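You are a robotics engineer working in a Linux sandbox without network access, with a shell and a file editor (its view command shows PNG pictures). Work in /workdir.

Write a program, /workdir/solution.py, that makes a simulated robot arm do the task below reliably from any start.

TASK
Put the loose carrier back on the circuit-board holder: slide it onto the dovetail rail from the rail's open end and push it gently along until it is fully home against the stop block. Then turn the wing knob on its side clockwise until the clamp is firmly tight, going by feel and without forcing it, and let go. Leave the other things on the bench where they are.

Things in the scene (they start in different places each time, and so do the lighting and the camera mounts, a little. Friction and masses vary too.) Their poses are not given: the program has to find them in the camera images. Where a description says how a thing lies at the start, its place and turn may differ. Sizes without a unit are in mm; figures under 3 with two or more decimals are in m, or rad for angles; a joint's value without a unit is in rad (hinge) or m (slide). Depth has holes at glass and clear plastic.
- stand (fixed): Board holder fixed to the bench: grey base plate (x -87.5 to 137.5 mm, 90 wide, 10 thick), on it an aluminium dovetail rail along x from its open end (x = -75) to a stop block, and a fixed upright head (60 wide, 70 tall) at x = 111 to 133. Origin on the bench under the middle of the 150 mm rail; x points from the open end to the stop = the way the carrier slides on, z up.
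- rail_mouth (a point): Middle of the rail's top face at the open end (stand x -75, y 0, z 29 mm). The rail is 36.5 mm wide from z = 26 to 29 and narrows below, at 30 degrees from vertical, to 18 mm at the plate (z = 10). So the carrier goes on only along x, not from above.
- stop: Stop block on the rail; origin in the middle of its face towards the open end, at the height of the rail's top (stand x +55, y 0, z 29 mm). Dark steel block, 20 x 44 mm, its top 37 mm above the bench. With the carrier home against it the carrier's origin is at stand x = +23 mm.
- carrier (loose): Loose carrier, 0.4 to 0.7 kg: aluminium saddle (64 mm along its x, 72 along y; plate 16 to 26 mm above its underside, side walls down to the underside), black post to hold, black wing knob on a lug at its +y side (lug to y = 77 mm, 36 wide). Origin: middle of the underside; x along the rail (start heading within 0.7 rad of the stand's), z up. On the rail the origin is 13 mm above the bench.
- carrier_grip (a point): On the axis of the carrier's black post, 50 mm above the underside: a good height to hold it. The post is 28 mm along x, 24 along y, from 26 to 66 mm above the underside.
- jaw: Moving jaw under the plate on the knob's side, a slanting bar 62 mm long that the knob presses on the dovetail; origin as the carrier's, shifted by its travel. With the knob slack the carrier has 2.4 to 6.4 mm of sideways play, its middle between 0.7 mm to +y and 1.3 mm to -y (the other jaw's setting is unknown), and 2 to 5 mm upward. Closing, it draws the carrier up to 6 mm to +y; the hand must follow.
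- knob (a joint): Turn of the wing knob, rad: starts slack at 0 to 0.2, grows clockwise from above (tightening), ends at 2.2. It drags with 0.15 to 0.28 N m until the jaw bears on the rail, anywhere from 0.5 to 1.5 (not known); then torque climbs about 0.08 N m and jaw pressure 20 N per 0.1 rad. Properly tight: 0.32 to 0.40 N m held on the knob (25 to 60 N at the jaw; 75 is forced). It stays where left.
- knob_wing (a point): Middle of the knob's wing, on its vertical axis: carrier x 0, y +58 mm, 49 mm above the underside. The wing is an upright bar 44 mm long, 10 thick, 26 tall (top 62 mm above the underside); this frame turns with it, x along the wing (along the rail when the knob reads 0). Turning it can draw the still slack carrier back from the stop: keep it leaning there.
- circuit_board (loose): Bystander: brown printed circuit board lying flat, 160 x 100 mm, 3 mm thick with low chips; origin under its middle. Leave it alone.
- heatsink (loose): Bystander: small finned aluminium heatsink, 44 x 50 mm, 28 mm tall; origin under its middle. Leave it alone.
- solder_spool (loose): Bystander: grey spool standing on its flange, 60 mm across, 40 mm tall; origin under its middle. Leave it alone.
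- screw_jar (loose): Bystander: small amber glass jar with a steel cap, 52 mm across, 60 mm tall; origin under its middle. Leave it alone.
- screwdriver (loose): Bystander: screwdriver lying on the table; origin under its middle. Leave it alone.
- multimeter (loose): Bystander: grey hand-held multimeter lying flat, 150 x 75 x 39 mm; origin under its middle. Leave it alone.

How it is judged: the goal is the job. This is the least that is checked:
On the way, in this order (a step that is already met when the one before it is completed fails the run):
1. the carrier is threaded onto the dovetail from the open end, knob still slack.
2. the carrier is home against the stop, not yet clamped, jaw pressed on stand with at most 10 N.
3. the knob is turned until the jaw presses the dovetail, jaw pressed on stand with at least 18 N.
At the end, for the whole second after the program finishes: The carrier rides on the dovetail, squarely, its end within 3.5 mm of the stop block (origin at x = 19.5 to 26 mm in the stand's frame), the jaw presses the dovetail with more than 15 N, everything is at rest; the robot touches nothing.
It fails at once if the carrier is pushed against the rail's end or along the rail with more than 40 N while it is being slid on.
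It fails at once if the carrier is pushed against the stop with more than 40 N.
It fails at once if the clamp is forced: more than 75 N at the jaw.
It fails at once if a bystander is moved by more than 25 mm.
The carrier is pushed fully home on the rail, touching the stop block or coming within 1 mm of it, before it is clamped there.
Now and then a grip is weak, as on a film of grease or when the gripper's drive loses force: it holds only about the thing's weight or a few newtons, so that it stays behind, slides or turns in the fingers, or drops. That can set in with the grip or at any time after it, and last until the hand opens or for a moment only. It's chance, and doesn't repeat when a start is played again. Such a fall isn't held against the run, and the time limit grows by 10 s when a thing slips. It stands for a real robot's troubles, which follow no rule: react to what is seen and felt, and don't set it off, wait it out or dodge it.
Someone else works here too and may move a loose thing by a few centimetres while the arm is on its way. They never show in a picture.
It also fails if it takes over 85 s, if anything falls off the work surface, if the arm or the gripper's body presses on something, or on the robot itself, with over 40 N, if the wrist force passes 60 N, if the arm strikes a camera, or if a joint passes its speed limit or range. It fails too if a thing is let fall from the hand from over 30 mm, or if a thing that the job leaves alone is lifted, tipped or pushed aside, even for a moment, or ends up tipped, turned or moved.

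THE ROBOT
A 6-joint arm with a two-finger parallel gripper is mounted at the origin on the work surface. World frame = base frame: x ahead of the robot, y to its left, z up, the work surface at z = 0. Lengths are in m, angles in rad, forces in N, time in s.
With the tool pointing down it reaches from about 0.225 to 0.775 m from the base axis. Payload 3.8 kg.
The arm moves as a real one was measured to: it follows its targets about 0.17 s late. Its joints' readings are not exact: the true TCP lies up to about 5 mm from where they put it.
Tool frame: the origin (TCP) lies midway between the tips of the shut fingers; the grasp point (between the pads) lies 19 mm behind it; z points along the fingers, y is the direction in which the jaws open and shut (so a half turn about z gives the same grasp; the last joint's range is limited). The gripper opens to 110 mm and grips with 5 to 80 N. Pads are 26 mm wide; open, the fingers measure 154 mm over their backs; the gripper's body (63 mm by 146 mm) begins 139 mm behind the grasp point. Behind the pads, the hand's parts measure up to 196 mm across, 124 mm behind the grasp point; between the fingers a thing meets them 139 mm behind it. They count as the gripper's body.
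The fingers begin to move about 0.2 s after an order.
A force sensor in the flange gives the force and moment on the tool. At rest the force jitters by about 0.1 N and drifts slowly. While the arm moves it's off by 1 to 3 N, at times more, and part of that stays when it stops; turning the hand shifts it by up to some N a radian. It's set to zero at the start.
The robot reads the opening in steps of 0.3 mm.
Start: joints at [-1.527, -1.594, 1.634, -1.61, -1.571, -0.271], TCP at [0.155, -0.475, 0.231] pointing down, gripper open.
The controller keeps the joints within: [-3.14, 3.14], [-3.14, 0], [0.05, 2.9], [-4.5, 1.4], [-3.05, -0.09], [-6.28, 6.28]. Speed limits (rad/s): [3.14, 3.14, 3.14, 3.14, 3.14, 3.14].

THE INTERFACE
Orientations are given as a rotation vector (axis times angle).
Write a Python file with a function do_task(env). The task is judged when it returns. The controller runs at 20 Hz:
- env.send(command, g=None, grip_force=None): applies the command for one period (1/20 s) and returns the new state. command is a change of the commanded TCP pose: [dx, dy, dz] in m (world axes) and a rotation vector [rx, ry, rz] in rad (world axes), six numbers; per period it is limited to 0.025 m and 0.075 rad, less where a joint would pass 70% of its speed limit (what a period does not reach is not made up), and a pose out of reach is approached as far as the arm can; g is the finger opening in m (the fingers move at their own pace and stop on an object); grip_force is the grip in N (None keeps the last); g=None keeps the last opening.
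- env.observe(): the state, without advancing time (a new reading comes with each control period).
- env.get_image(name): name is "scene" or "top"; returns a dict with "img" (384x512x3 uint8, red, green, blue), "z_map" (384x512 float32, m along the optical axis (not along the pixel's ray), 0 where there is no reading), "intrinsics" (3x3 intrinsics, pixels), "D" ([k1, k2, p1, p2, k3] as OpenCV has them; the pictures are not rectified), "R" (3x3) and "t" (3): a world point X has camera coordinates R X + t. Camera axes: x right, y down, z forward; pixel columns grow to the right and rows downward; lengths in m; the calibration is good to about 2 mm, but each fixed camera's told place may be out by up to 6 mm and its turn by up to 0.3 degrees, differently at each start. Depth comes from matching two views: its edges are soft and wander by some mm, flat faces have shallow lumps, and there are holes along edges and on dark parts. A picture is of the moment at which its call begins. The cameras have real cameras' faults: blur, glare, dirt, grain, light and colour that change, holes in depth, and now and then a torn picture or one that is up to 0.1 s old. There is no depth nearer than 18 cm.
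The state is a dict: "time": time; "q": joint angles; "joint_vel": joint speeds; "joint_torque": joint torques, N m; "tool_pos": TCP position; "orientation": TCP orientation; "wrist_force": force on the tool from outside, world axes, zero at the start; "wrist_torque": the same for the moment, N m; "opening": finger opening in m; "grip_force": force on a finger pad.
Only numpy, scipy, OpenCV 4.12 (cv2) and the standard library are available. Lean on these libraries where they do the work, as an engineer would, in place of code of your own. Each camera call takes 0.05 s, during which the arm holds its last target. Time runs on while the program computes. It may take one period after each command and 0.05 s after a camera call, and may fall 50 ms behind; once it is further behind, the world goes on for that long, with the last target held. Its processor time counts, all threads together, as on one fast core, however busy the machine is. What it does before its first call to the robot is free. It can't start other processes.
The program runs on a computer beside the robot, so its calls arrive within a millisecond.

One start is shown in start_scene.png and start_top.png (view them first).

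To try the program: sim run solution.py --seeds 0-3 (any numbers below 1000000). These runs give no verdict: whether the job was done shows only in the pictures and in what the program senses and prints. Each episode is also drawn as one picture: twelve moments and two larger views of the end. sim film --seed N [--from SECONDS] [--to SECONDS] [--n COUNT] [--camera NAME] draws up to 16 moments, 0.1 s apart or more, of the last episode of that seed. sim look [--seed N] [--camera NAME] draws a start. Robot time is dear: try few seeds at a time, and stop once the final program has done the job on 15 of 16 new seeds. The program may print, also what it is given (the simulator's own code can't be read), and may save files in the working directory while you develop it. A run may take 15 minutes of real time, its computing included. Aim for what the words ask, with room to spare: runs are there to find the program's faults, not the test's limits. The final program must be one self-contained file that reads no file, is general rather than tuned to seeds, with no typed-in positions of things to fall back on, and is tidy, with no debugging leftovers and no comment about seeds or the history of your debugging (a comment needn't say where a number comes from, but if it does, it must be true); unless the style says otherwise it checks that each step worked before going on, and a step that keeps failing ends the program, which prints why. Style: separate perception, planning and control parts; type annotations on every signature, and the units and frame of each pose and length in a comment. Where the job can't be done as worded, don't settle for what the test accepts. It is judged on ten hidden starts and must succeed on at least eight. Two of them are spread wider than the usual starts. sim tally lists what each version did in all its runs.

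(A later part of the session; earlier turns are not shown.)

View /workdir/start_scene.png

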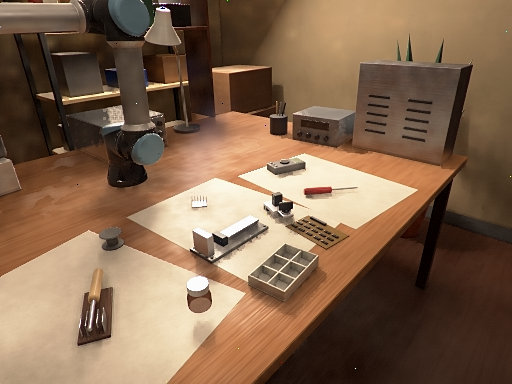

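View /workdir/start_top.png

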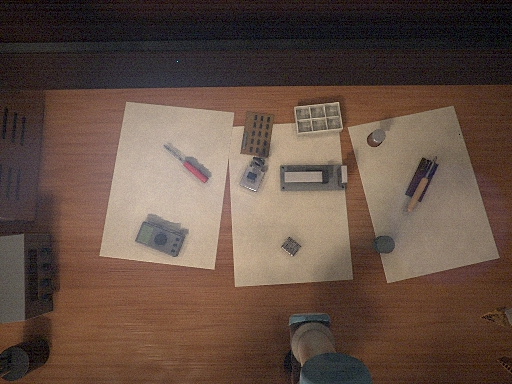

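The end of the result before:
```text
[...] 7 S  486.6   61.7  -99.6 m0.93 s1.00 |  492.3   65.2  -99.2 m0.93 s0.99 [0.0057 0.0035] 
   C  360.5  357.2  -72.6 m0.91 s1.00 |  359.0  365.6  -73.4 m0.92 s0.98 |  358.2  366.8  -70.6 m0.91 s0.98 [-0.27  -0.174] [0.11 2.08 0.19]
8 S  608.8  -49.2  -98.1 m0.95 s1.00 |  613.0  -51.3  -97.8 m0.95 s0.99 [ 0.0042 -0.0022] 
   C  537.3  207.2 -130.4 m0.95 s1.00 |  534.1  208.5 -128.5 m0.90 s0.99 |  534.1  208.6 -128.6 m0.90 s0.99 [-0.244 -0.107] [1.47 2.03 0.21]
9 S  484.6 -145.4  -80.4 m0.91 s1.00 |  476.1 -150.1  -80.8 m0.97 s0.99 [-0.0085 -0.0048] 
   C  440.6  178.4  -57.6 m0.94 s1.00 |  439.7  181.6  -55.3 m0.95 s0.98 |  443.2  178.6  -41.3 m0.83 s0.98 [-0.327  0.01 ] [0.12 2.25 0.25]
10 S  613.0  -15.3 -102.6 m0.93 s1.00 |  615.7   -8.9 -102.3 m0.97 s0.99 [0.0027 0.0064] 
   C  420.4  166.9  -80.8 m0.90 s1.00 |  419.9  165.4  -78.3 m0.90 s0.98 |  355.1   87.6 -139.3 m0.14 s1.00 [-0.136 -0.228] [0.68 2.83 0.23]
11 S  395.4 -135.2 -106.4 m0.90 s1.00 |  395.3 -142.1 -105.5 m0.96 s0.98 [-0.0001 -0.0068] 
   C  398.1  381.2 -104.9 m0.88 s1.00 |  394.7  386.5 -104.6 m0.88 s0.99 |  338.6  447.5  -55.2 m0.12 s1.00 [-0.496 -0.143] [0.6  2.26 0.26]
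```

```bash
cd /workdir; cat > exp1_tail.py <<'E'
import pickle
class A:
    def __init__(s,env):
        s.env=env; s.s=env.observe(); s.pos=s.s['tool_pos'].copy(); s.R=Rotation.from_rotvec(s.s['orientation']); s.log=[]; s.tag=''
        m=s.R.as_matrix(); s.yaw=np.arctan2(m[1,1],m[0,1])-np.pi/2
    def step(s,p=None,g=None,f=None):
        p=p or Pose(s.pos,s.yaw)
        R=Rotation.from_matrix(yaw_matrix(p.yaw)@np.diag([-1.,1,-1]))
        s.s=s.env.send(np.r_[p.pos-s.pos,(R*s.R.inv()).as_rotvec()],g,f); s.pos=p.pos; s.yaw=p.yaw; s.R=R
        s.log.append(dict(s.s,cmd=s.pos,yaw=s.yaw,tag=s.tag))
    def move(s,p,v=.3,g=None):
        a=Pose(s.pos,s.yaw); T=max(np.linalg.norm(p.pos-a.pos)/v*1.57,abs(p.yaw-a.yaw)/1.4*1.57,.4); n=int(T*20)+1
        for i in range(1,n+1):
            k=.5-.5*np.cos(np.pi*i/n); s.step(Pose(a.pos+(p.pos-a.pos)*k,a.yaw+(p.yaw-a.yaw)*k),g)
    def wait(s,t,g=None,f=None):
        for i in range(int(t*20)): s.step(None,g,f)
def do_task(env):
    cv2.setNumThreads(1)
    top=Camera(env,'top',5); print(env.observe()['time'])
    G=map_points(); r=np.hypot(G[...,0],G[...,1]); reach=(r>.25)&(r<.8)
    H=top.height_map(); s=top.fit(STAND_BOXES,search(H,STAND_BOXES,np.arange(-2.2,-1,.13),reach)).pose
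    c=top.fit(CARRIER_BOXES,search(H,CARRIER_BOXES,s.yaw+np.arange(-1,1,.15),reach)).pose
    a=A(env); print(a.yaw,s,c,env.observe()['time'])
    try:
        a.tag='go'; a.move(s.shifted(122,0,0).shifted() if 0 else s.shifted(.122,0,.10,np.pi/2),.4,g=.06)
        a.move(s.shifted(.122,0,.05,np.pi/2)); a.wait(.6)
        a.tag='head'; a.wait(1.5,0,5); 
        a.tag='open'; a.wait(.6,.07); a.move(s.shifted(.122,0,.09,np.pi/2))
        a.tag='go'; a.move(s.shifted(-.05,0,.09)); a.move(s.shifted(-.05,0,.019));a.wait(.6)
        a.tag='rail'; a.wait(1.5,0,5); s0=a.s
        off=(a.s['opening']-.0365)/2*np.sign(s.local_vector(a.s['wrist_force']-a.log[-31]['wrist_force'])[1])
        a.tag='rail2'; a.move(s.shifted(-.05,off,.019),.01); a.wait(.6)
        a.tag='rail3'; a.move(s.shifted(-.05,off+.001,.019),.002); a.wait(.5); a.move(s.shifted(-.05,off-.001,.019),.002); a.wait(.5)
        a.tag='open'; a.wait(.5,.06); a.move(s.shifted(-.05,off,.04)); a.wait(1,.01)
        a.tag='touch'; f0=a.s['wrist_force'][2]
        for i in range(100):
            a.step(Pose(a.pos-[0,0,.0002],a.yaw))
            if a.s['wrist_force'][2]-f0>5: break
        a.wait(.8); a.tag='up'; a.move(s.shifted(-.05,off,.1))
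    finally: pickle.dump((a.log,s,c),open('exp1.pkl','wb'))
E
cat p0_head.py p1_perc.py exp1_tail.py > exp1.py; sim run exp1.py --seeds 1
cat > pl.py <<'E'
import pickle,sys,numpy as np,exp1
sys.modules['solution']=exp1
class U(pickle.Unpickler):
    def find_class(s,m,n): return exp1.Pose if n=='Pose' else super().find_class(m,n)
log,s,c=U(open('exp1.pkl','rb')).load()
np.set_printoptions(precision=2,suppress=True,linewidth=200)
for i,l in enumerate(log):
    if l['tag']=='go' and i%4 or i%2 and l['tag'] not in('touch',): continue
    print(f"{l['time']:.2f} {l['tag']:6}",s.local(l['cmd'])*1e3,s.local(l['tool_pos'])*1e3,s.local_vector(l['wrist_force']),(s.local_vector(l['wrist_torque'])*1e3).round(),f"{l['opening']*1e3:.1f} {l['grip_force']:.1f}")
E
python3 pl.py
```

```text
seed 1: ran (24.65 s, 1.35 s of it while the program computed)
  peaks (forces smoothed over 0.04 s; joint_speed as a share of its limit): {'wrist_N': 10.89, 'joint_speed': 0.5}
  printed:
    1.05
    -1.2560039998760255 Pose(pos=array([0.56873376, 0.06429371, 0.        ]), yaw=np.float64(-1.2984005661489655)) Pose(pos=array([0.48971953, 0.24755912, 0.        ]), yaw=np.float64(-1.9283621198089005)) 1.65
seed 1 drawn, picture: /workdir/pics/film_13_1.png
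1 run
1.70 go     [ 408.18 -543.32  230.97] [ 408.46 -543.85  231.1 ] [-0.03 -0.1   0.05] [-20.  11.   8.] 110.6 0.0
1.90 go     [ 401.45 -530.55  227.9 ] [ 406.78 -540.66  230.3 ] [0.49 0.06 0.78] [-107.  -51.    5.] 101.4 0.0
2.10 go     [ 386.17 -501.53  220.9 ] [ 398.22 -524.15  226.33] [-0.33 -0.13 -0.12] [-117.  -59.   -3.] 61.1 0.0
2.30 go     [ 363.28 -458.08  210.43] [ 381.66 -492.11  218.69] [-0.74  1.63  0.45] [-80. -51.  -8.] 59.9 0.0
2.50 go     [ 334.24 -402.93  197.13] [ 357.91 -446.17  207.71] [-1.62  1.9  -0.04] [-61. -19. -16.] 59.9 0.0
2.70 go     [ 300.85 -339.55  181.85] [ 328.45 -389.32  194.06] [-0.56  1.5   1.38] [-24.  -9. -41.] 59.9 0.0
2.90 go     [ 265.23 -271.93  165.55] [ 295.05 -325.23  178.58] [-3.72  1.81 -0.14] [  2.  15. -52.] 59.9 0.0
3.10 go     [ 229.61 -204.3   149.25] [ 259.75 -257.9   162.44] [-3.26  3.06 -0.49] [ 12.  52. -58.] 59.9 0.0
3.30 go     [ 196.23 -140.93  133.97] [ 224.66 -191.49  146.51] [-5.38  3.56 -1.01] [ 59.  70. -96.] 59.9 0.0
3.50 go     [167.18 -85.78 120.68] [ 191.96 -130.03  131.76] [-6.52  3.84 -1.4 ] [ 100.   72. -126.] 59.9 0.0
3.70 go     [144.3  -42.33 110.2 ] [163.82 -77.45 119.02] [-6.35  3.92 -2.09] [ 116.   83. -134.] 59.9 0.0
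3.90 go     [129.01 -13.31 103.21] [142.04 -37.06 109.12] [-8.07  3.15 -0.42] [ 136.  106. -133.] 59.9 0.0
4.10 go     [122.28  -0.54 100.13] [128.13 -11.4  102.73] [-8.52  4.13 -1.07] [ 146.  123. -141.] 59.9 0.0
4.30 go     [122.   -0.   87.5] [122.86  -1.43  99.07] [-8.51  3.92  1.06] [  59.  102. -166.] 59.9 0.0
4.50 go     [122.    -0.    55.85] [122.23   0.13  79.14] [-8.01  4.56  1.69] [  32.   68. -136.] 59.9 0.0
4.70 go     [122.  -0.  50.] [121.92  -0.16  55.42] [-7.41  3.81 -1.39] [  26.   72. -151.] 59.9 0.0
4.90 go     [122.  -0.  50.] [121.95  -0.06  50.5 ] [-8.01  4.03  1.2 ] [   4.   71. -152.] 59.9 0.0
5.10 go     [122.  -0.  50.] [121.99  -0.01  50.05] [-8.09  4.17  0.46] [  10.   68. -149.] 59.9 0.0
5.30 head   [122.  -0.  50.] [122.01  -0.    50.02] [-7.71  4.2   0.97] [  16.   59. -139.] 59.9 0.0
5.40 head   [122.  -0.  50.] [121.99  -0.02  49.98] [-7.71  4.05  1.14] [   4.   64. -142.] 59.9 0.0
5.50 head   [122.  -0.  50.] [122.     0.01  50.  ] [-7.7   4.16  1.09] [ -10.   67. -142.] 34.0 0.0
5.60 head   [122.  -0.  50.] [123.33  -0.05  50.16] [ 1.79  4.78 -3.25] [  397. -3216.  -101.] 24.2 5.0
5.70 head   [122.  -0.  50.] [123.43  -0.05  50.14] [ 1.93  4.91 -3.03] [  393. -3199.   -67.] 23.9 5.0
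5.80 head   [122.  -0.  50.] [123.43  -0.06  50.13] [ 1.87  4.85 -2.8 ] [  392. -3201.   -65.] 23.9 5.0
5.90 head   [122.  -0.  50.] [123.43  -0.07  50.13] [ 1.86  4.9  -2.78] [  390. -3200.   -75.] 23.9 5.0
6.00 head   [122.  -0.  50.] [123.44  -0.05  50.14] [ 2.    4.33 -2.84] [  406. -3213.   -73.] 23.9 5.0
6.10 head   [122.  -0.  50.] [123.42  -0.06  50.14] [ 1.76  4.63 -2.55] [  393. -3195.   -80.] 23.9 5.0
6.20 head   [122.  -0.  50.] [123.43  -0.06  50.13] [ 1.7   4.83 -2.7 ] [  424. -3192.   -89.] 23.9 5.0
6.30 head   [122.  -0.  50.] [123.45  -0.06  50.14] [ 2.01  4.84 -2.9 ] [  403. -3206.   -96.] 23.9 5.0
6.40 head   [122.  -0.  50.] [123.44  -0.08  50.13] [ 2.02  4.66 -2.79] [  397. -3200.  -104.] 23.9 5.0
6.50 head   [122.  -0.  50.] [123.43  -0.06  50.13] [ 1.89  4.7  -2.81] [  396. -3196.   -81.] 23.9 5.0
6.60 head   [122.  -0.  50.] [123.44  -0.06  50.14] [ 1.73  4.99 -2.94] [  399. -3204.   -86.] 23.9 5.0
6.70 head   [122.  -0.  50.] [123.44  -0.06  50.14] [ 1.89  4.75 -2.93] [  410. -3208.   -90.] 23.9 5.0
6.80 open   [122.  -0.  50.] [123.44  -0.06  50.14] [ 1.77  4.71 -3.19] [  407. -3192.   -80.] 23.9 5.0
6.90 open   [122.  -0.  50.] [123.43  -0.07  50.13] [ 1.83  4.63 -2.89] [  404. -3190.   -63.] 23.9 5.0
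7.00 open   [122.  -0.  50.] [122.11  -0.04  49.97] [-8.13  4.58  0.87] [  21.   81. -151.] 49.8 0.0
7.10 open   [122.  -0.  50.] [122.02  -0.01  50.01] [-7.65  4.49  0.73] [  -8.   71. -152.] 67.7 0.0
7.20 open   [122.  -0.  50.] [121.99   0.    50.  ] [-7.57  4.31  0.88] [  15.   67. -143.] 69.7 0.0
7.30 open   [122.  -0.  50.] [122.     0.    50.01] [-7.73  4.34  0.56] [  21.   66. -166.] 70.0 0.0
7.40 open   [122.    -0.    54.68] [121.95  -0.07  50.17] [-7.52  4.56  0.28] [   6.   77. -169.] 70.0 0.0
7.50 open   [122.    -0.    66.53] [121.9   -0.17  52.99] [-8.24  3.72  0.  ] [  24.   90. -149.] 70.0 0.0
7.60 open   [122.  -0.  80.] [121.92  -0.14  61.06] [-8.29  4.1  -1.46] [  54.   72. -159.] 70.0 0.0
7.70 open   [122.    -0.    88.79] [122.03   0.06  72.47] [-7.45  3.85  0.33] [  29.   54. -150.] 70.0 0.0
7.90 go     [119.07  -0.    90.  ] [121.83   0.19  87.54] [-7.48  3.86  0.15] [  44.   35. -130.] 70.0 0.0
8.10 go     [106.45   0.    90.  ] [116.32   0.04  89.75] [-7.25  3.48  0.68] [  16.   12. -131.] 70.0 0.0
8.30 go     [85.33 -0.   90.  ] [101.91   0.03  89.94] [-7.11  3.62  1.1 ] [  31.   -6. -119.] 70.0 0.0
8.50 go     [58.26 -0.   90.  ] [79.66  0.11 90.01] [-5.08  4.5  -0.48] [  17.   28. -103.] 70.0 0.0
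8.70 go     [28.5  0.  90. ] [52.14  0.15 89.98] [-3.41  3.93 -1.04] [ 19.  36. -98.] 70.0 0.0
8.90 go     [-0.35  0.   90.  ] [22.68  0.18 90.01] [-1.58  1.91 -1.52] [ 23.  48. -72.] 70.0 0.0
9.10 go     [-24.81   0.    90.  ] [-5.15  0.18 90.04] [-0.5   1.4  -0.25] [  0.  65. -33.] 70.0 0.0
9.30 go     [-41.94   0.    90.  ] [-28.05   0.09  90.01] [-1.74  2.33  0.22] [  4.  86. -24.] 70.0 0.0
9.50 go     [-49.67   0.    90.  ] [-43.21   0.04  90.01] [-0.32  0.57 -0.2 ] [ 11. 105. -26.] 70.0 0.0
9.70 go     [-50.     0.    72.25] [-49.05   0.17  88.16] [-0.42  0.73  2.28] [-3. 78.  2.] 70.0 0.0
9.90 go     [-50.     0.    27.31] [-49.75   0.6   60.33] [-0.46 -0.44  0.47] [21. 40. 27.] 70.0 0.0
10.10 go     [-50.   0.  19.] [-50.03  -0.16  26.7 ] [-0.05  0.98 -1.06] [11. 35.  4.] 70.0 0.0
10.30 go     [-50.   0.  19.] [-50.01  -0.08  19.73] [ 0.28  0.7  -0.06] [ 11.  23. -10.] 70.0 0.0
10.50 go     [-50.   0.  19.] [-50.01  -0.01  19.06] [-0.11  0.46  0.58] [ 8. 47. -3.] 70.0 0.0
10.70 rail   [-50.   0.  19.] [-50.01  -0.    19.  ] [-0.14  0.64  0.67] [ -2.  39. -20.] 70.0 0.0
10.80 rail   [-50.   0.  19.] [-50.     0.    19.01] [-0.09  0.43  0.47] [  9.  46. -17.] 70.0 0.0
10.90 rail   [-50.   0.  19.] [-50.     0.4   19.11] [-0.11 11.11 -0.87] [3255.   27.   33.] 48.4 4.8
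11.00 rail   [-50.   0.  19.] [-49.98   1.08  19.39] [ 0.07  9.87 -4.33] [3246.   -1.   50.] 47.2 5.0
11.10 rail   [-50.   0.  19.] [-49.98   1.09  19.38] [-0.15 10.05 -3.99] [3245.  -20.   43.] 47.2 5.0
11.20 rail   [-50.   0.  19.] [-49.98   1.09  19.38] [-0.13 10.23 -4.21] [3252.   -9.   45.] 47.2 5.0
11.30 rail   [-50.   0.  19.] [-49.99   1.09  19.37] [-0.3   9.98 -4.4 ] [3236.  -14.   42.] 47.2 5.0
11.40 rail   [-50.   0.  19.] [-49.99   1.09  19.38] [-0.23 10.12 -3.97] [3233.   11.   57.] 47.2 5.0
11.50 rail   [-50.   0.  19.] [-49.99   1.11  19.39] [-0.25 10.09 -4.27] [3231.   -4.   55.] 47.2 5.0
11.60 rail   [-50.   0.  19.] [-49.99   1.09  19.37] [-0.33 10.14 -4.08] [3261.   -4.   52.] 47.2 5.0
11.70 rail   [-50.   0.  19.] [-49.98   1.08  19.37] [ 0.02  9.93 -4.07] [3238.  -15.   44.] 47.2 5.0
11.80 rail   [-50.   0.  19.] [-49.98   1.08  19.37] [ 0.01  9.95 -4.24] [3255.  -14.   54.] 47.2 5.0
11.90 rail   [-50.   0.  19.] [-49.98   1.08  19.37] [-0.41 10.05 -4.18] [3230.  -18.   65.] 47.2 5.0
12.00 rail   [-50.   0.  19.] [-50.01   1.07  19.36] [ 0.3  10.14 -4.45] [3239.  -17.   52.] 47.2 5.0
12.10 rail   [-50.   0.  19.] [-49.98   1.09  19.37] [-0.27 10.04 -4.36] [3234.    3.   46.] 47.2 5.0
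12.20 rail2  [-50.     0.18  19.  ] [-49.97   1.1   19.38] [-0.34 10.15 -4.56] [3221.    6.   42.] 47.2 5.0
12.30 rail2  [-50.    0.7  19. ] [-49.97   1.23  19.39] [-0.45 10.09 -3.78] [3241.  -14.   48.] 46.9 5.0
12.40 rail2  [-50.     1.49  19.  ] [-49.95   1.57  19.39] [ 0.35  9.82 -3.81] [3228.  -30.   43.] 46.4 5.0
12.50 rail2  [-50.     2.44  19.  ] [-49.98   2.18  19.36] [-0.38  9.73 -3.43] [3228.  -19.   47.] 44.9 5.0
12.60 rail2  [-50.     3.42  19.  ] [-49.97   3.    19.37] [-0.43  9.65 -3.06] [3237.  -41.   59.] 43.5 5.0
12.70 rail2  [-50.    4.3  19. ] [-49.96   3.93  19.37] [-0.62  9.48 -2.74] [3243.  -44.   38.] 41.5 5.0
12.80 rail2  [-50.     4.96  19.  ] [-49.96   4.83  19.37] [-0.45  9.46 -3.46] [3244.  -70.   67.] 39.7 5.0
12.90 rail2  [-50.     5.32  19.  ] [-49.96   5.57  19.35] [-0.45 10.34 -3.76] [3259. -101.   51.] 38.3 5.0
13.00 rail2  [-50.     5.37  19.  ] [-49.96   6.09  19.37] [ 0.45  9.79 -3.66] [3257.  -86.   43.] 37.2 5.0
13.10 rail2  [-50.     5.37  19.  ] [-49.94   6.33  19.37] [ 0.19  9.8  -3.71] [3260.  -82.   70.] 36.6 5.0
13.20 rail2  [-50.     5.37  19.  ] [-49.93   6.4   19.35] [ 0.36  9.41 -3.61] [3259. -117.   50.] 36.6 5.0
13.30 rail2  [-50.     5.37  19.  ] [-49.94   6.42  19.35] [-0.18  9.53 -3.46] [3267.  -89.   47.] 36.6 5.0
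13.40 rail2  [-50.     5.37  19.  ] [-49.94   6.44  19.36] [ 0.13  9.64 -3.53] [3259.  -90.   35.] 36.6 5.0
13.50 rail2  [-50.     5.37  19.  ] [-49.94   6.45  19.36] [ 0.16  9.54 -3.61] [3249. -106.   53.] 36.6 5.0
13.60 rail3  [-50.     5.38  19.  ] [-49.94   6.43  19.35] [ 0.04  9.77 -3.52] [3267. -100.   39.] 36.6 5.0
13.70 rail3  [-50.     5.45  19.  ] [-49.94   6.45  19.38] [ 0.03  9.6  -3.85] [3256.  -88.   56.] 36.6 5.0
13.80 rail3  [-50.     5.59  19.  ] [-49.93   6.5   19.37] [-0.01  9.86 -3.71] [3263.  -92.   51.] 36.3 5.0
13.90 rail3  [-50.     5.77  19.  ] [-49.93   6.59  19.36] [-0.26  9.78 -3.93] [3248. -107.   34.] 36.3 5.0
14.00 rail3  [-50.     5.96  19.  ] [-49.95   6.74  19.35] [-0.04  9.92 -3.84] [3258. -103.   39.] 35.7 5.0
14.10 rail3  [-50.     6.14  19.  ] [-49.95   6.93  19.37] [-0.43  9.44 -3.79] [3259. -117.   35.] 35.4 5.0
14.20 rail3  [-50.     6.28  19.  ] [-49.92   7.06  19.35] [-0.27  9.23 -3.29] [2997.  -90.   42.] 35.4 5.0
14.30 rail3  [-50.     6.36  19.  ] [-49.93   7.14  19.34] [-0.18  8.19 -2.73] [2714.  -74.   47.] 35.1 5.0
14.40 rail3  [-50.     6.37  19.  ] [-49.95   7.17  19.32] [-0.32  7.45 -2.36] [2522.  -86.   30.] 35.1 5.0
14.50 rail3  [-50.     6.37  19.  ] [-49.93   7.22  19.35] [-0.56  7.11 -2.51] [2452.  -80.   44.] 35.1 5.0
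14.60 rail3  [-50.     6.37  19.  ] [-49.93   7.2   19.34] [-0.29  7.1  -2.26] [2435.  -93.   53.] 35.1 5.0
14.70 rail3  [-50.     6.37  19.  ] [-49.93   7.21  19.33] [-0.32  7.44 -2.16] [2413.  -86.   49.] 35.1 5.0
14.80 rail3  [-50.     6.37  19.  ] [-49.93   7.21  19.34] [-0.58  6.91 -2.38] [2425.  -81.   53.] 35.1 5.0
14.90 rail3  [-50.     6.36  19.  ] [-49.93   7.22  19.33] [-0.56  7.08 -2.31] [2414.  -95.   60.] 35.1 5.0
15.00 rail3  [-50.     6.32  19.  ] [-49.92   7.21  19.34] [-0.2   7.15 -2.36] [2432.  -93.   50.] 35.1 5.0
15.10 rail3  [-50.     6.25  19.  ] [-49.93   7.19  19.32] [ 0.17  7.19 -2.28] [2484.  -96.   43.] 35.1 5.0
15.20 rail3  [-50.     6.14  19.  ] [-49.91   7.17  19.35] [ 0.07  7.69 -2.7 ] [2590. -125.   50.] 35.1 5.0
15.30 rail3  [-50.   6.  19.] [-49.91   7.13  19.36] [-0.18  7.76 -3.33] [2776. -165.   34.] 35.1 5.0
15.40 rail3  [-50.     5.84  19.  ] [-49.87   7.06  19.36] [ 0.18  9.11 -3.63] [2983. -220.   33.] 35.4 5.0
15.50 rail3  [-50.     5.66  19.  ] [-49.88   6.97  19.37] [ 0.59  9.6  -4.25] [3194. -243.   45.] 35.4 5.0
15.60 rail3  [-50.     5.46  19.  ] [-49.89   6.83  19.36] [ 0.63  9.53 -4.37] [3245. -237.   42.] 35.7 5.0
15.70 rail3  [-50.     5.27  19.  ] [-49.87   6.65  19.37] [ 0.8   9.41 -4.55] [3244. -237.   46.] 36.0 5.0
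15.80 rail3  [-50.     5.08  19.  ] [-49.87   6.47  19.38] [ 0.32  9.67 -4.67] [3247. -245.   38.] 36.3 5.0
15.90 rail3  [-50.     4.89  19.  ] [-49.89   6.27  19.36] [ 0.2   9.45 -4.54] [3239. -238.   64.] 36.9 5.0
16.00 rail3  [-50.     4.73  19.  ] [-49.89   6.08  19.37] [ 0.44  9.1  -4.49] [3243. -248.   46.] 37.2 5.0
16.10 rail3  [-50.     4.59  19.  ] [-49.89   5.91  19.36] [ 0.45  9.24 -4.05] [3246. -229.   59.] 37.4 5.0
16.20 rail3  [-50.     4.48  19.  ] [-49.88   5.77  19.37] [ 0.25  8.75 -4.28] [3250. -237.   56.] 37.7 5.0
16.30 rail3  [-50.     4.41  19.  ] [-49.9    5.63  19.37] [ 0.07  9.15 -4.3 ] [3259. -211.   62.] 38.0 5.0
16.40 rail3  [-50.     4.37  19.  ] [-49.9    5.55  19.37] [ 0.63  9.25 -4.29] [3256. -228.   43.] 38.3 5.0
16.50 rail3  [-50.     4.37  19.  ] [-49.86   5.48  19.37] [ 0.45  9.1  -4.14] [3251. -224.   45.] 38.3 5.0
16.60 rail3  [-50.     4.37  19.  ] [-49.88   5.46  19.37] [ 0.32  9.11 -4.24] [3237. -216.   63.] 38.3 5.0
16.70 rail3  [-50.     4.37  19.  ] [-49.87   5.46  19.39] [ 0.18  8.74 -4.08] [3243. -210.   52.] 38.6 5.0
16.80 rail3  [-50.     4.37  19.  ] [-49.9    5.44  19.37] [ 0.33  8.97 -4.21] [3252. -218.   38.] 38.6 5.0
16.90 rail3  [-50.     4.37  19.  ] [-49.88   5.45  19.39] [ 0.31  9.25 -4.06] [3245. -203.   42.] 38.6 5.0
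17.00 open   [-50.     4.37  19.  ] [-49.9    5.44  19.36] [ 0.21  9.14 -3.83] [3246. -220.   56.] 38.6 5.0
17.10 open   [-50.     4.37  19.  ] [-49.88   5.44  19.37] [ 0.13  9.08 -3.97] [3234. -226.   51.] 38.6 5.0
17.20 open   [-50.     4.37  19.  ] [-49.96   4.69  19.12] [-0.94 -0.56 -0.74] [-55.  50.   0.] 47.5 0.0
17.30 open   [-50.     4.37  19.  ] [-50.03   4.36  18.97] [-1.2  -0.52 -0.07] [ 1. 23. 12.] 58.5 0.0
17.40 open   [-50.     4.37  19.  ] [-50.01   4.36  19.  ] [-0.78 -0.22  0.16] [-6. 18. -6.] 59.9 0.0
17.50 open   [-50.     4.4   19.63] [-50.     4.37  19.  ] [-0.82 -0.1  -0.26] [10. 44. 11.] 59.9 0.0
17.60 open   [-50.     4.62  24.25] [-50.04   4.31  19.52] [-0.81  0.03 -0.1 ] [13. 40. -3.] 59.9 0.0
17.70 open   [-50.     4.95  31.32] [-50.07   4.41  22.35] [-1.55  0.47 -1.56] [-6. 20.  9.] 59.9 0.0
17.80 open   [-50.     5.25  37.54] [-50.02   4.72  27.73] [-1.03 -0.12  0.28] [-1. 55. 13.] 59.9 0.0
17.90 open   [-50.     5.37  40.  ] [-49.98   5.14  33.7 ] [-0.63  0.77  0.14] [ 3. 22.  4.] 59.9 0.0
18.00 open   [-50.     5.37  40.  ] [-49.97   5.39  37.7 ] [-0.58 -0.31  0.37] [ -3.  22. -11.] 59.9 0.0
18.10 open   [-50.     5.37  40.  ] [-49.98   5.41  39.28] [-0.29  0.33 -0.24] [ 3. 18. -2.] 59.9 0.0
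18.20 open   [-50.     5.37  40.  ] [-50.     5.39  39.78] [0.11 0.12 0.1 ] [ 3. 30. -3.] 34.0 0.0
18.30 open   [-50.     5.37  40.  ] [-50.     5.39  39.94] [ 0.15  0.06 -0.11] [-2. 29. -9.] 13.0 0.0
18.40 open   [-50.     5.37  40.  ] [-50.     5.38  40.  ] [ 0.36  0.19 -0.24] [ 7. 31.  8.] 10.4 0.0
18.50 open   [-50.     5.37  40.  ] [-50.     5.38  40.01] [ 0.26 -0.29  0.19] [-1. 28. -2.] 10.1 0.0
18.60 open   [-50.     5.37  40.  ] [-50.01   5.37  40.  ] [ 0.05 -0.37 -0.01] [ 3. 21. -9.] 10.1 0.0
18.70 open   [-50.     5.37  40.  ] [-50.01   5.36  40.  ] [0.07 0.02 0.02] [-21.  21.   1.] 10.1 0.0
18.80 open   [-50.     5.37  40.  ] [-50.     5.35  39.99] [ 0.45 -0.23 -0.19] [  0.  27. -12.] 10.1 0.0
18.90 open   [-50.     5.37  40.  ] [-50.01   5.36  39.99] [ 0.35 -0.07  0.17] [ 2. 38.  2.] 10.1 0.0
18.95 touch  [-50.     5.37  39.8 ] [-50.01   5.36  39.99] [ 0.24  0.14 -0.26] [11. 31.  8.] 10.1 0.0
19.00 touch  [-50.     5.37  39.6 ] [-50.     5.37  39.97] [ 0.27 -0.12 -0.08] [ 0. 34. 24.] 10.1 0.0
19.05 touch  [-50.     5.37  39.4 ] [-50.01   5.37  39.88] [ 0.03  0.04 -0.19] [-18.   2.   4.] 10.1 0.0
19.10 touch  [-50.     5.37  39.2 ] [-49.99   5.37  39.75] [ 0.1  -0.04 -0.16] [-15.  36.   9.] 10.1 0.0
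19.15 touch  [-50.     5.37  39.  ] [-49.99   5.37  39.59] [ 0.64 -0.35 -0.25] [-6. 30. 15.] 10.1 0.0
19.20 touch  [-50.     5.37  38.8 ] [-50.     5.36  39.41] [ 0.39 -0.34  0.34] [-4. 30.  1.] 10.1 0.0
19.25 touch  [-50.     5.37  38.6 ] [-50.     5.36  39.22] [ 0.72 -0.04  0.74] [ 8. 26.  6.] 10.1 0.0
19.30 touch  [-50.     5.37  38.4 ] [-50.01   5.38  39.05] [ 0.45 -0.09 -0.08] [-6. 32. -8.] 10.1 0.0
19.35 touch  [-50.     5.37  38.2 ] [-49.99   5.36  38.83] [ 0.15  0.27 -0.08] [ 21.  23. -20.] 10.1 0.0
19.40 touch  [-50.     5.37  38.  ] [-50.02   5.37  38.64] [ 0.7   0.59 -0.12] [10. 29. -9.] 10.1 0.0
19.45 touch  [-50.     5.37  37.8 ] [-50.01   5.36  38.43] [1.05 0.16 0.22] [  8.  26. -17.] 10.1 0.0
19.50 touch  [-50.     5.37  37.6 ] [-50.     5.37  38.25] [ 0.43 -0.01  0.41] [11. 31. -6.] 10.1 0.0
19.55 touch  [-50.     5.37  37.4 ] [-50.     5.37  38.05] [ 0.48  0.27 -0.09] [  5.  27. -16.] 10.1 0.0
19.60 touch  [-50.     5.37  37.2 ] [-50.     5.36  37.84] [0.61 0.09 0.36] [ -5.  27. -10.] 10.1 0.0
19.65 touch  [-50.     5.37  37.  ] [-50.01   5.35  37.63] [0.44 0.04 0.14] [ 18.  24. -13.] 10.1 0.0
19.70 touch  [-50.     5.37  36.8 ] [-50.     5.37  37.43] [ 0.69 -0.45  0.4 ] [-9. 22. 13.] 10.1 0.0
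19.75 touch  [-50.     5.37  36.6 ] [-50.01   5.36  37.23] [ 0.63 -0.47  0.08] [ 1. 34. -5.] 10.1 0.0
19.80 touch  [-50.     5.37  36.4 ] [-50.01   5.35  37.03] [ 0.89 -0.1   0.18] [-12.  24.  18.] 10.1 0.0
19.85 touch  [-50.     5.37  36.2 ] [-50.01   5.36  36.84] [ 0.65 -0.34 -0.01] [-3. 27. -8.] 10.1 0.0
19.90 touch  [-50.     5.37  36.  ] [-50.     5.35  36.63] [ 0.46 -0.35 -0.35] [-8. 38.  3.] 10.1 0.0
19.95 touch  [-50.     5.37  35.8 ] [-50.     5.36  36.43] [ 0.46 -0.24  0.1 ] [ 7. 30.  8.] 10.1 0.0
20.00 touch  [-50.     5.37  35.6 ] [-50.01   5.37  36.24] [ 0.26 -0.17 -0.12] [25. 30.  1.] 10.1 0.0
20.05 touch  [-50.     5.37  35.4 ] [-50.     5.36  36.03] [ 0.36 -0.58 -0.05] [-5. 28. -8.] 10.1 0.0
20.10 touch  [-50.     5.37  35.2 ] [-50.01   5.36  35.84] [ 0.3  -0.43 -0.55] [-5. 22.  1.] 10.1 0.0
20.15 touch  [-50.     5.37  35.  ] [-50.     5.37  35.64] [ 0.35 -0.55 -0.21] [-10.   6.   6.] 10.1 0.0
20.20 touch  [-50.     5.37  34.8 ] [-50.     5.37  35.44] [-0.03 -0.24  0.45] [ 10.  19. -12.] 10.1 0.0
20.25 touch  [-50.     5.37  34.6 ] [-50.     5.36  35.24] [ 0.44 -0.2  -0.11] [ 0. 30. 12.] 10.1 0.0
20.30 touch  [-50.     5.37  34.4 ] [-50.     5.36  35.05] [ 0.26 -0.48 -0.64] [ 2. 28.  8.] 10.1 0.0
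20.35 touch  [-50.     5.37  34.2 ] [-50.     5.37  34.85] [ 0.35 -0.15 -0.39] [ 6. 46. -6.] 10.1 0.0
20.40 touch  [-50.     5.37  34.  ] [-50.01   5.38  34.65] [ 0.3  -0.45 -0.5 ] [-19.  13.  14.] 10.1 0.0
20.45 touch  [-50.     5.37  33.8 ] [-50.02   5.35  34.44] [ 0.09  0.3  -0.74] [ 2. 30.  2.] 10.1 0.0
20.50 touch  [-50.     5.37  33.6 ] [-50.02   5.36  34.24] [ 0.21  0.01 -0.41] [ 1. 34. 16.] 10.1 0.0
20.55 touch  [-50.     5.37  33.4 ] [-49.99   5.36  34.03] [ 0.45  0.05 -0.13] [ 3. 30. -6.] 10.1 0.0
20.60 touch  [-50.     5.37  33.2 ] [-50.01   5.36  33.83] [ 0.24 -0.25 -0.02] [ 3. 16.  2.] 10.1 0.0
20.65 touch  [-50.     5.37  33.  ] [-50.02   5.37  33.65] [ 0.73 -0.01  0.01] [-3. 36. -9.] 10.1 0.0
20.70 touch  [-50.     5.37  32.8 ] [-50.     5.37  33.44] [0.7  0.09 0.68] [11. 56. -3.] 10.1 0.0
20.75 touch  [-50.     5.37  32.6 ] [-50.01   5.37  33.25] [ 0.85 -0.37  0.38] [-13.  30.  10.] 10.1 0.0
20.80 touch  [-50.     5.37  32.4 ] [-50.     5.37  33.04] [ 1.03 -0.29  0.48] [-1. 53.  1.] 10.1 0.0
20.85 touch  [-50.     5.37  32.2 ] [-50.01   5.36  32.84] [ 0.84 -0.5   0.28] [-5. 42. -6.] 10.1 0.0
20.90 touch  [-50.     5.37  32.  ] [-50.01   5.36  32.64] [ 1.35 -0.4   0.05] [ 4. 21.  7.] 10.1 0.0
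20.95 touch  [-50.     5.37  31.8 ] [-50.01   5.35  32.42] [ 0.89 -0.43  0.12] [12. 30. -1.] 10.1 0.0
21.00 touch  [-50.     5.37  31.6 ] [-50.     5.36  32.24] [ 0.47 -0.08  0.47] [-14.  23.   7.] 10.1 0.0
21.05 touch  [-50.     5.37  31.4 ] [-50.     5.36  32.03] [ 0.68 -0.12  0.45] [-1. 46. -2.] 10.1 0.0
21.10 touch  [-50.     5.37  31.2 ] [-50.02   5.36  31.83] [ 0.89 -0.13  0.38] [-5. 23.  7.] 10.1 0.0
21.15 touch  [-50.     5.37  31.  ] [-50.01   5.35  31.63] [ 0.87 -0.04 -0.25] [ 8. 23. -6.] 10.1 0.0
21.20 touch  [-50.     5.37  30.8 ] [-50.01   5.36  31.43] [0.63 0.41 0.04] [ -3.  32. -15.] 10.1 0.0
21.25 touch  [-50.     5.37  30.6 ] [-50.01   5.36  31.24] [ 0.88  0.4  -0.05] [ 1. 34. -9.] 10.1 0.0
21.30 touch  [-50.     5.37  30.4 ] [-50.01   5.37  31.04] [0.4  0.17 0.29] [  7.  22. -13.] 10.1 0.0
21.35 touch  [-50.     5.37  30.2 ] [-50.02   5.36  30.84] [ 0.27 -0.02  0.2 ] [ 0. 31. -3.] 10.1 0.0
21.40 touch  [-50.     5.37  30.  ] [-50.     5.36  30.64] [0.33 0.11 0.32] [ 9. 29. -1.] 10.1 0.0
21.45 touch  [-50.     5.37  29.8 ] [-50.02   5.36  30.43] [0.34 0.03 0.56] [ -1.  47. -20.] 10.1 0.0
21.50 touch  [-50.     5.37  29.6 ] [-50.01   5.36  30.24] [ 0.1  -0.36  0.75] [  8.  33. -10.] 10.1 0.0
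21.55 touch  [-50.     5.37  29.4 ] [-50.01   5.36  30.04] [-0.24  0.31  0.8 ] [15. 43.  4.] 10.1 0.0
21.60 touch  [-50.     5.37  29.2 ] [-50.     5.37  29.85] [0.35 0.01 0.5 ] [ 17.  43. -19.] 10.1 0.0
21.65 touch  [-50.     5.37  29.  ] [-50.01   5.36  29.64] [-0.06  0.18  0.68] [22. 47. -4.] 10.1 0.0
21.70 touch  [-50.     5.37  28.8 ] [-50.01   5.35  29.43] [ 0.29 -0.05  0.85] [  2.  57. -13.] 10.1 0.0
21.75 touch  [-50.     5.37  28.6 ] [-50.02   5.35  29.23] [0.11 0.18 0.7 ] [22. 67. -2.] 10.1 0.0
21.80 touch  [-50.     5.37  28.4 ] [-50.01   5.35  29.03] [-0.06  0.41  0.92] [15. 46. -4.] 10.1 0.0
21.85 touch  [-50.     5.37  28.2 ] [-50.01   5.36  28.84] [-0.08  0.38  0.87] [19. 43. -2.] 10.1 0.0
21.90 touch  [-50.     5.37  28.  ] [-50.01   5.36  28.64] [-0.23  0.21  0.98] [ 5. 51. -0.] 10.1 0.0
21.95 touch  [-50.     5.37  27.8 ] [-50.     5.35  28.42] [-0.01  0.06  0.66] [ 5. 39. -5.] 10.1 0.2
22.00 touch  [-50.     5.37  27.6 ] [-49.99   5.4   28.28] [-0.02 -0.45  2.12] [-131.   72.    3.] 10.1 0.8
22.05 touch  [-50.     5.37  27.4 ] [-49.98   5.43  28.15] [ 0.07 -0.74  3.44] [-310.  127.    0.] 10.1 1.6
22.10 touch  [-50.     5.37  27.2 ] [-49.98   5.47  28.05] [-0.59 -1.28  5.25] [-488.  164.  -13.] 10.1 2.4
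22.15 touch  [-50.     5.37  27.2 ] [-49.97   5.49  27.92] [-0.71 -2.11  6.95] [-711.  228.    2.] 10.1 3.2
22.20 touch  [-50.     5.37  27.2 ] [-49.96   5.51  27.85] [-0.57 -2.65  8.35] [-884.  267.  -10.] 10.1 3.8
22.25 touch  [-50.     5.37  27.2 ] [-49.94   5.55  27.82] [-0.88 -2.65  8.81] [-987.  275.    0.] 10.1 4.2
22.30 touch  [-50.     5.37  27.2 ] [-49.96   5.56  27.79] [-0.9  -2.97  9.37] [-1055.   300.    -4.] 10.1 4.4
22.35 touch  [-50.     5.37  27.2 ] [-49.94   5.57  27.78] [-0.69 -3.06  9.76] [-1082.   318.    -3.] 10.1 4.5
22.40 touch  [-50.     5.37  27.2 ] [-49.94   5.56  27.77] [-1.14 -3.41  9.58] [-1106.   310.    -7.] 10.1 4.5
22.45 touch  [-50.     5.37  27.2 ] [-49.94   5.56  27.78] [-0.82 -3.21  9.42] [-1123.   307.    -4.] 10.1 4.6
22.50 touch  [-50.     5.37  27.2 ] [-49.94   5.57  27.77] [-1.   -3.36  9.71] [-1123.   325.    -4.] 10.1 4.6
22.55 touch  [-50.     5.37  27.2 ] [-49.94   5.58  27.77] [-0.89 -3.35  9.76] [-1133.   318.   -16.] 10.1 4.6
22.60 touch  [-50.     5.37  27.2 ] [-49.94   5.58  27.78] [-1.12 -3.35  9.88] [-1130.   313.    -2.] 10.1 4.6
22.65 touch  [-50.     5.37  27.2 ] [-49.95   5.57  27.77] [-0.81 -3.49  9.47] [-1131.   336.    -1.] 10.1 4.6
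22.70 touch  [-50.     5.37  27.2 ] [-49.95   5.58  27.77] [-0.77 -3.51  9.74] [-1145.   319.     3.] 10.1 4.6
22.75 touch  [-50.     5.37  27.2 ] [-49.95   5.58  27.77] [-0.92 -3.34  9.79] [-1127.   319.    -3.] 10.1 4.6
22.80 touch  [-50.     5.37  27.2 ] [-49.95   5.56  27.76] [-1.09 -3.42  9.71] [-1130.   319.    -9.] 10.1 4.6
22.85 touch  [-50.     5.37  27.2 ] [-49.95   5.56  27.76] [-0.58 -3.26  9.52] [-1149.   333.     0.] 10.1 4.6
22.90 touch  [-50.     5.37  27.2 ] [-49.95   5.57  27.75] [-0.96 -3.18  9.83] [-1131.   312.    -3.] 10.1 4.6
23.00 up     [-50.     5.37  35.72] [-49.98   5.48  28.05] [-0.65 -2.17  5.19] [-629.  193.   12.] 10.1 2.4
23.10 up     [-50.     5.37  57.28] [-50.11   5.02  32.72] [-1.11 -0.38 -2.81] [  6.  41. -11.] 10.1 0.0
23.20 up     [-50.     5.37  81.8 ] [-50.03   5.19  47.35] [-0.35  2.19 -1.43] [ -8.  33. -20.] 10.1 0.0
23.30 up     [-50.     5.37  97.8 ] [-49.89   5.69  68.06] [-0.67  0.43  1.41] [18. 18. 11.] 10.1 0.0
```

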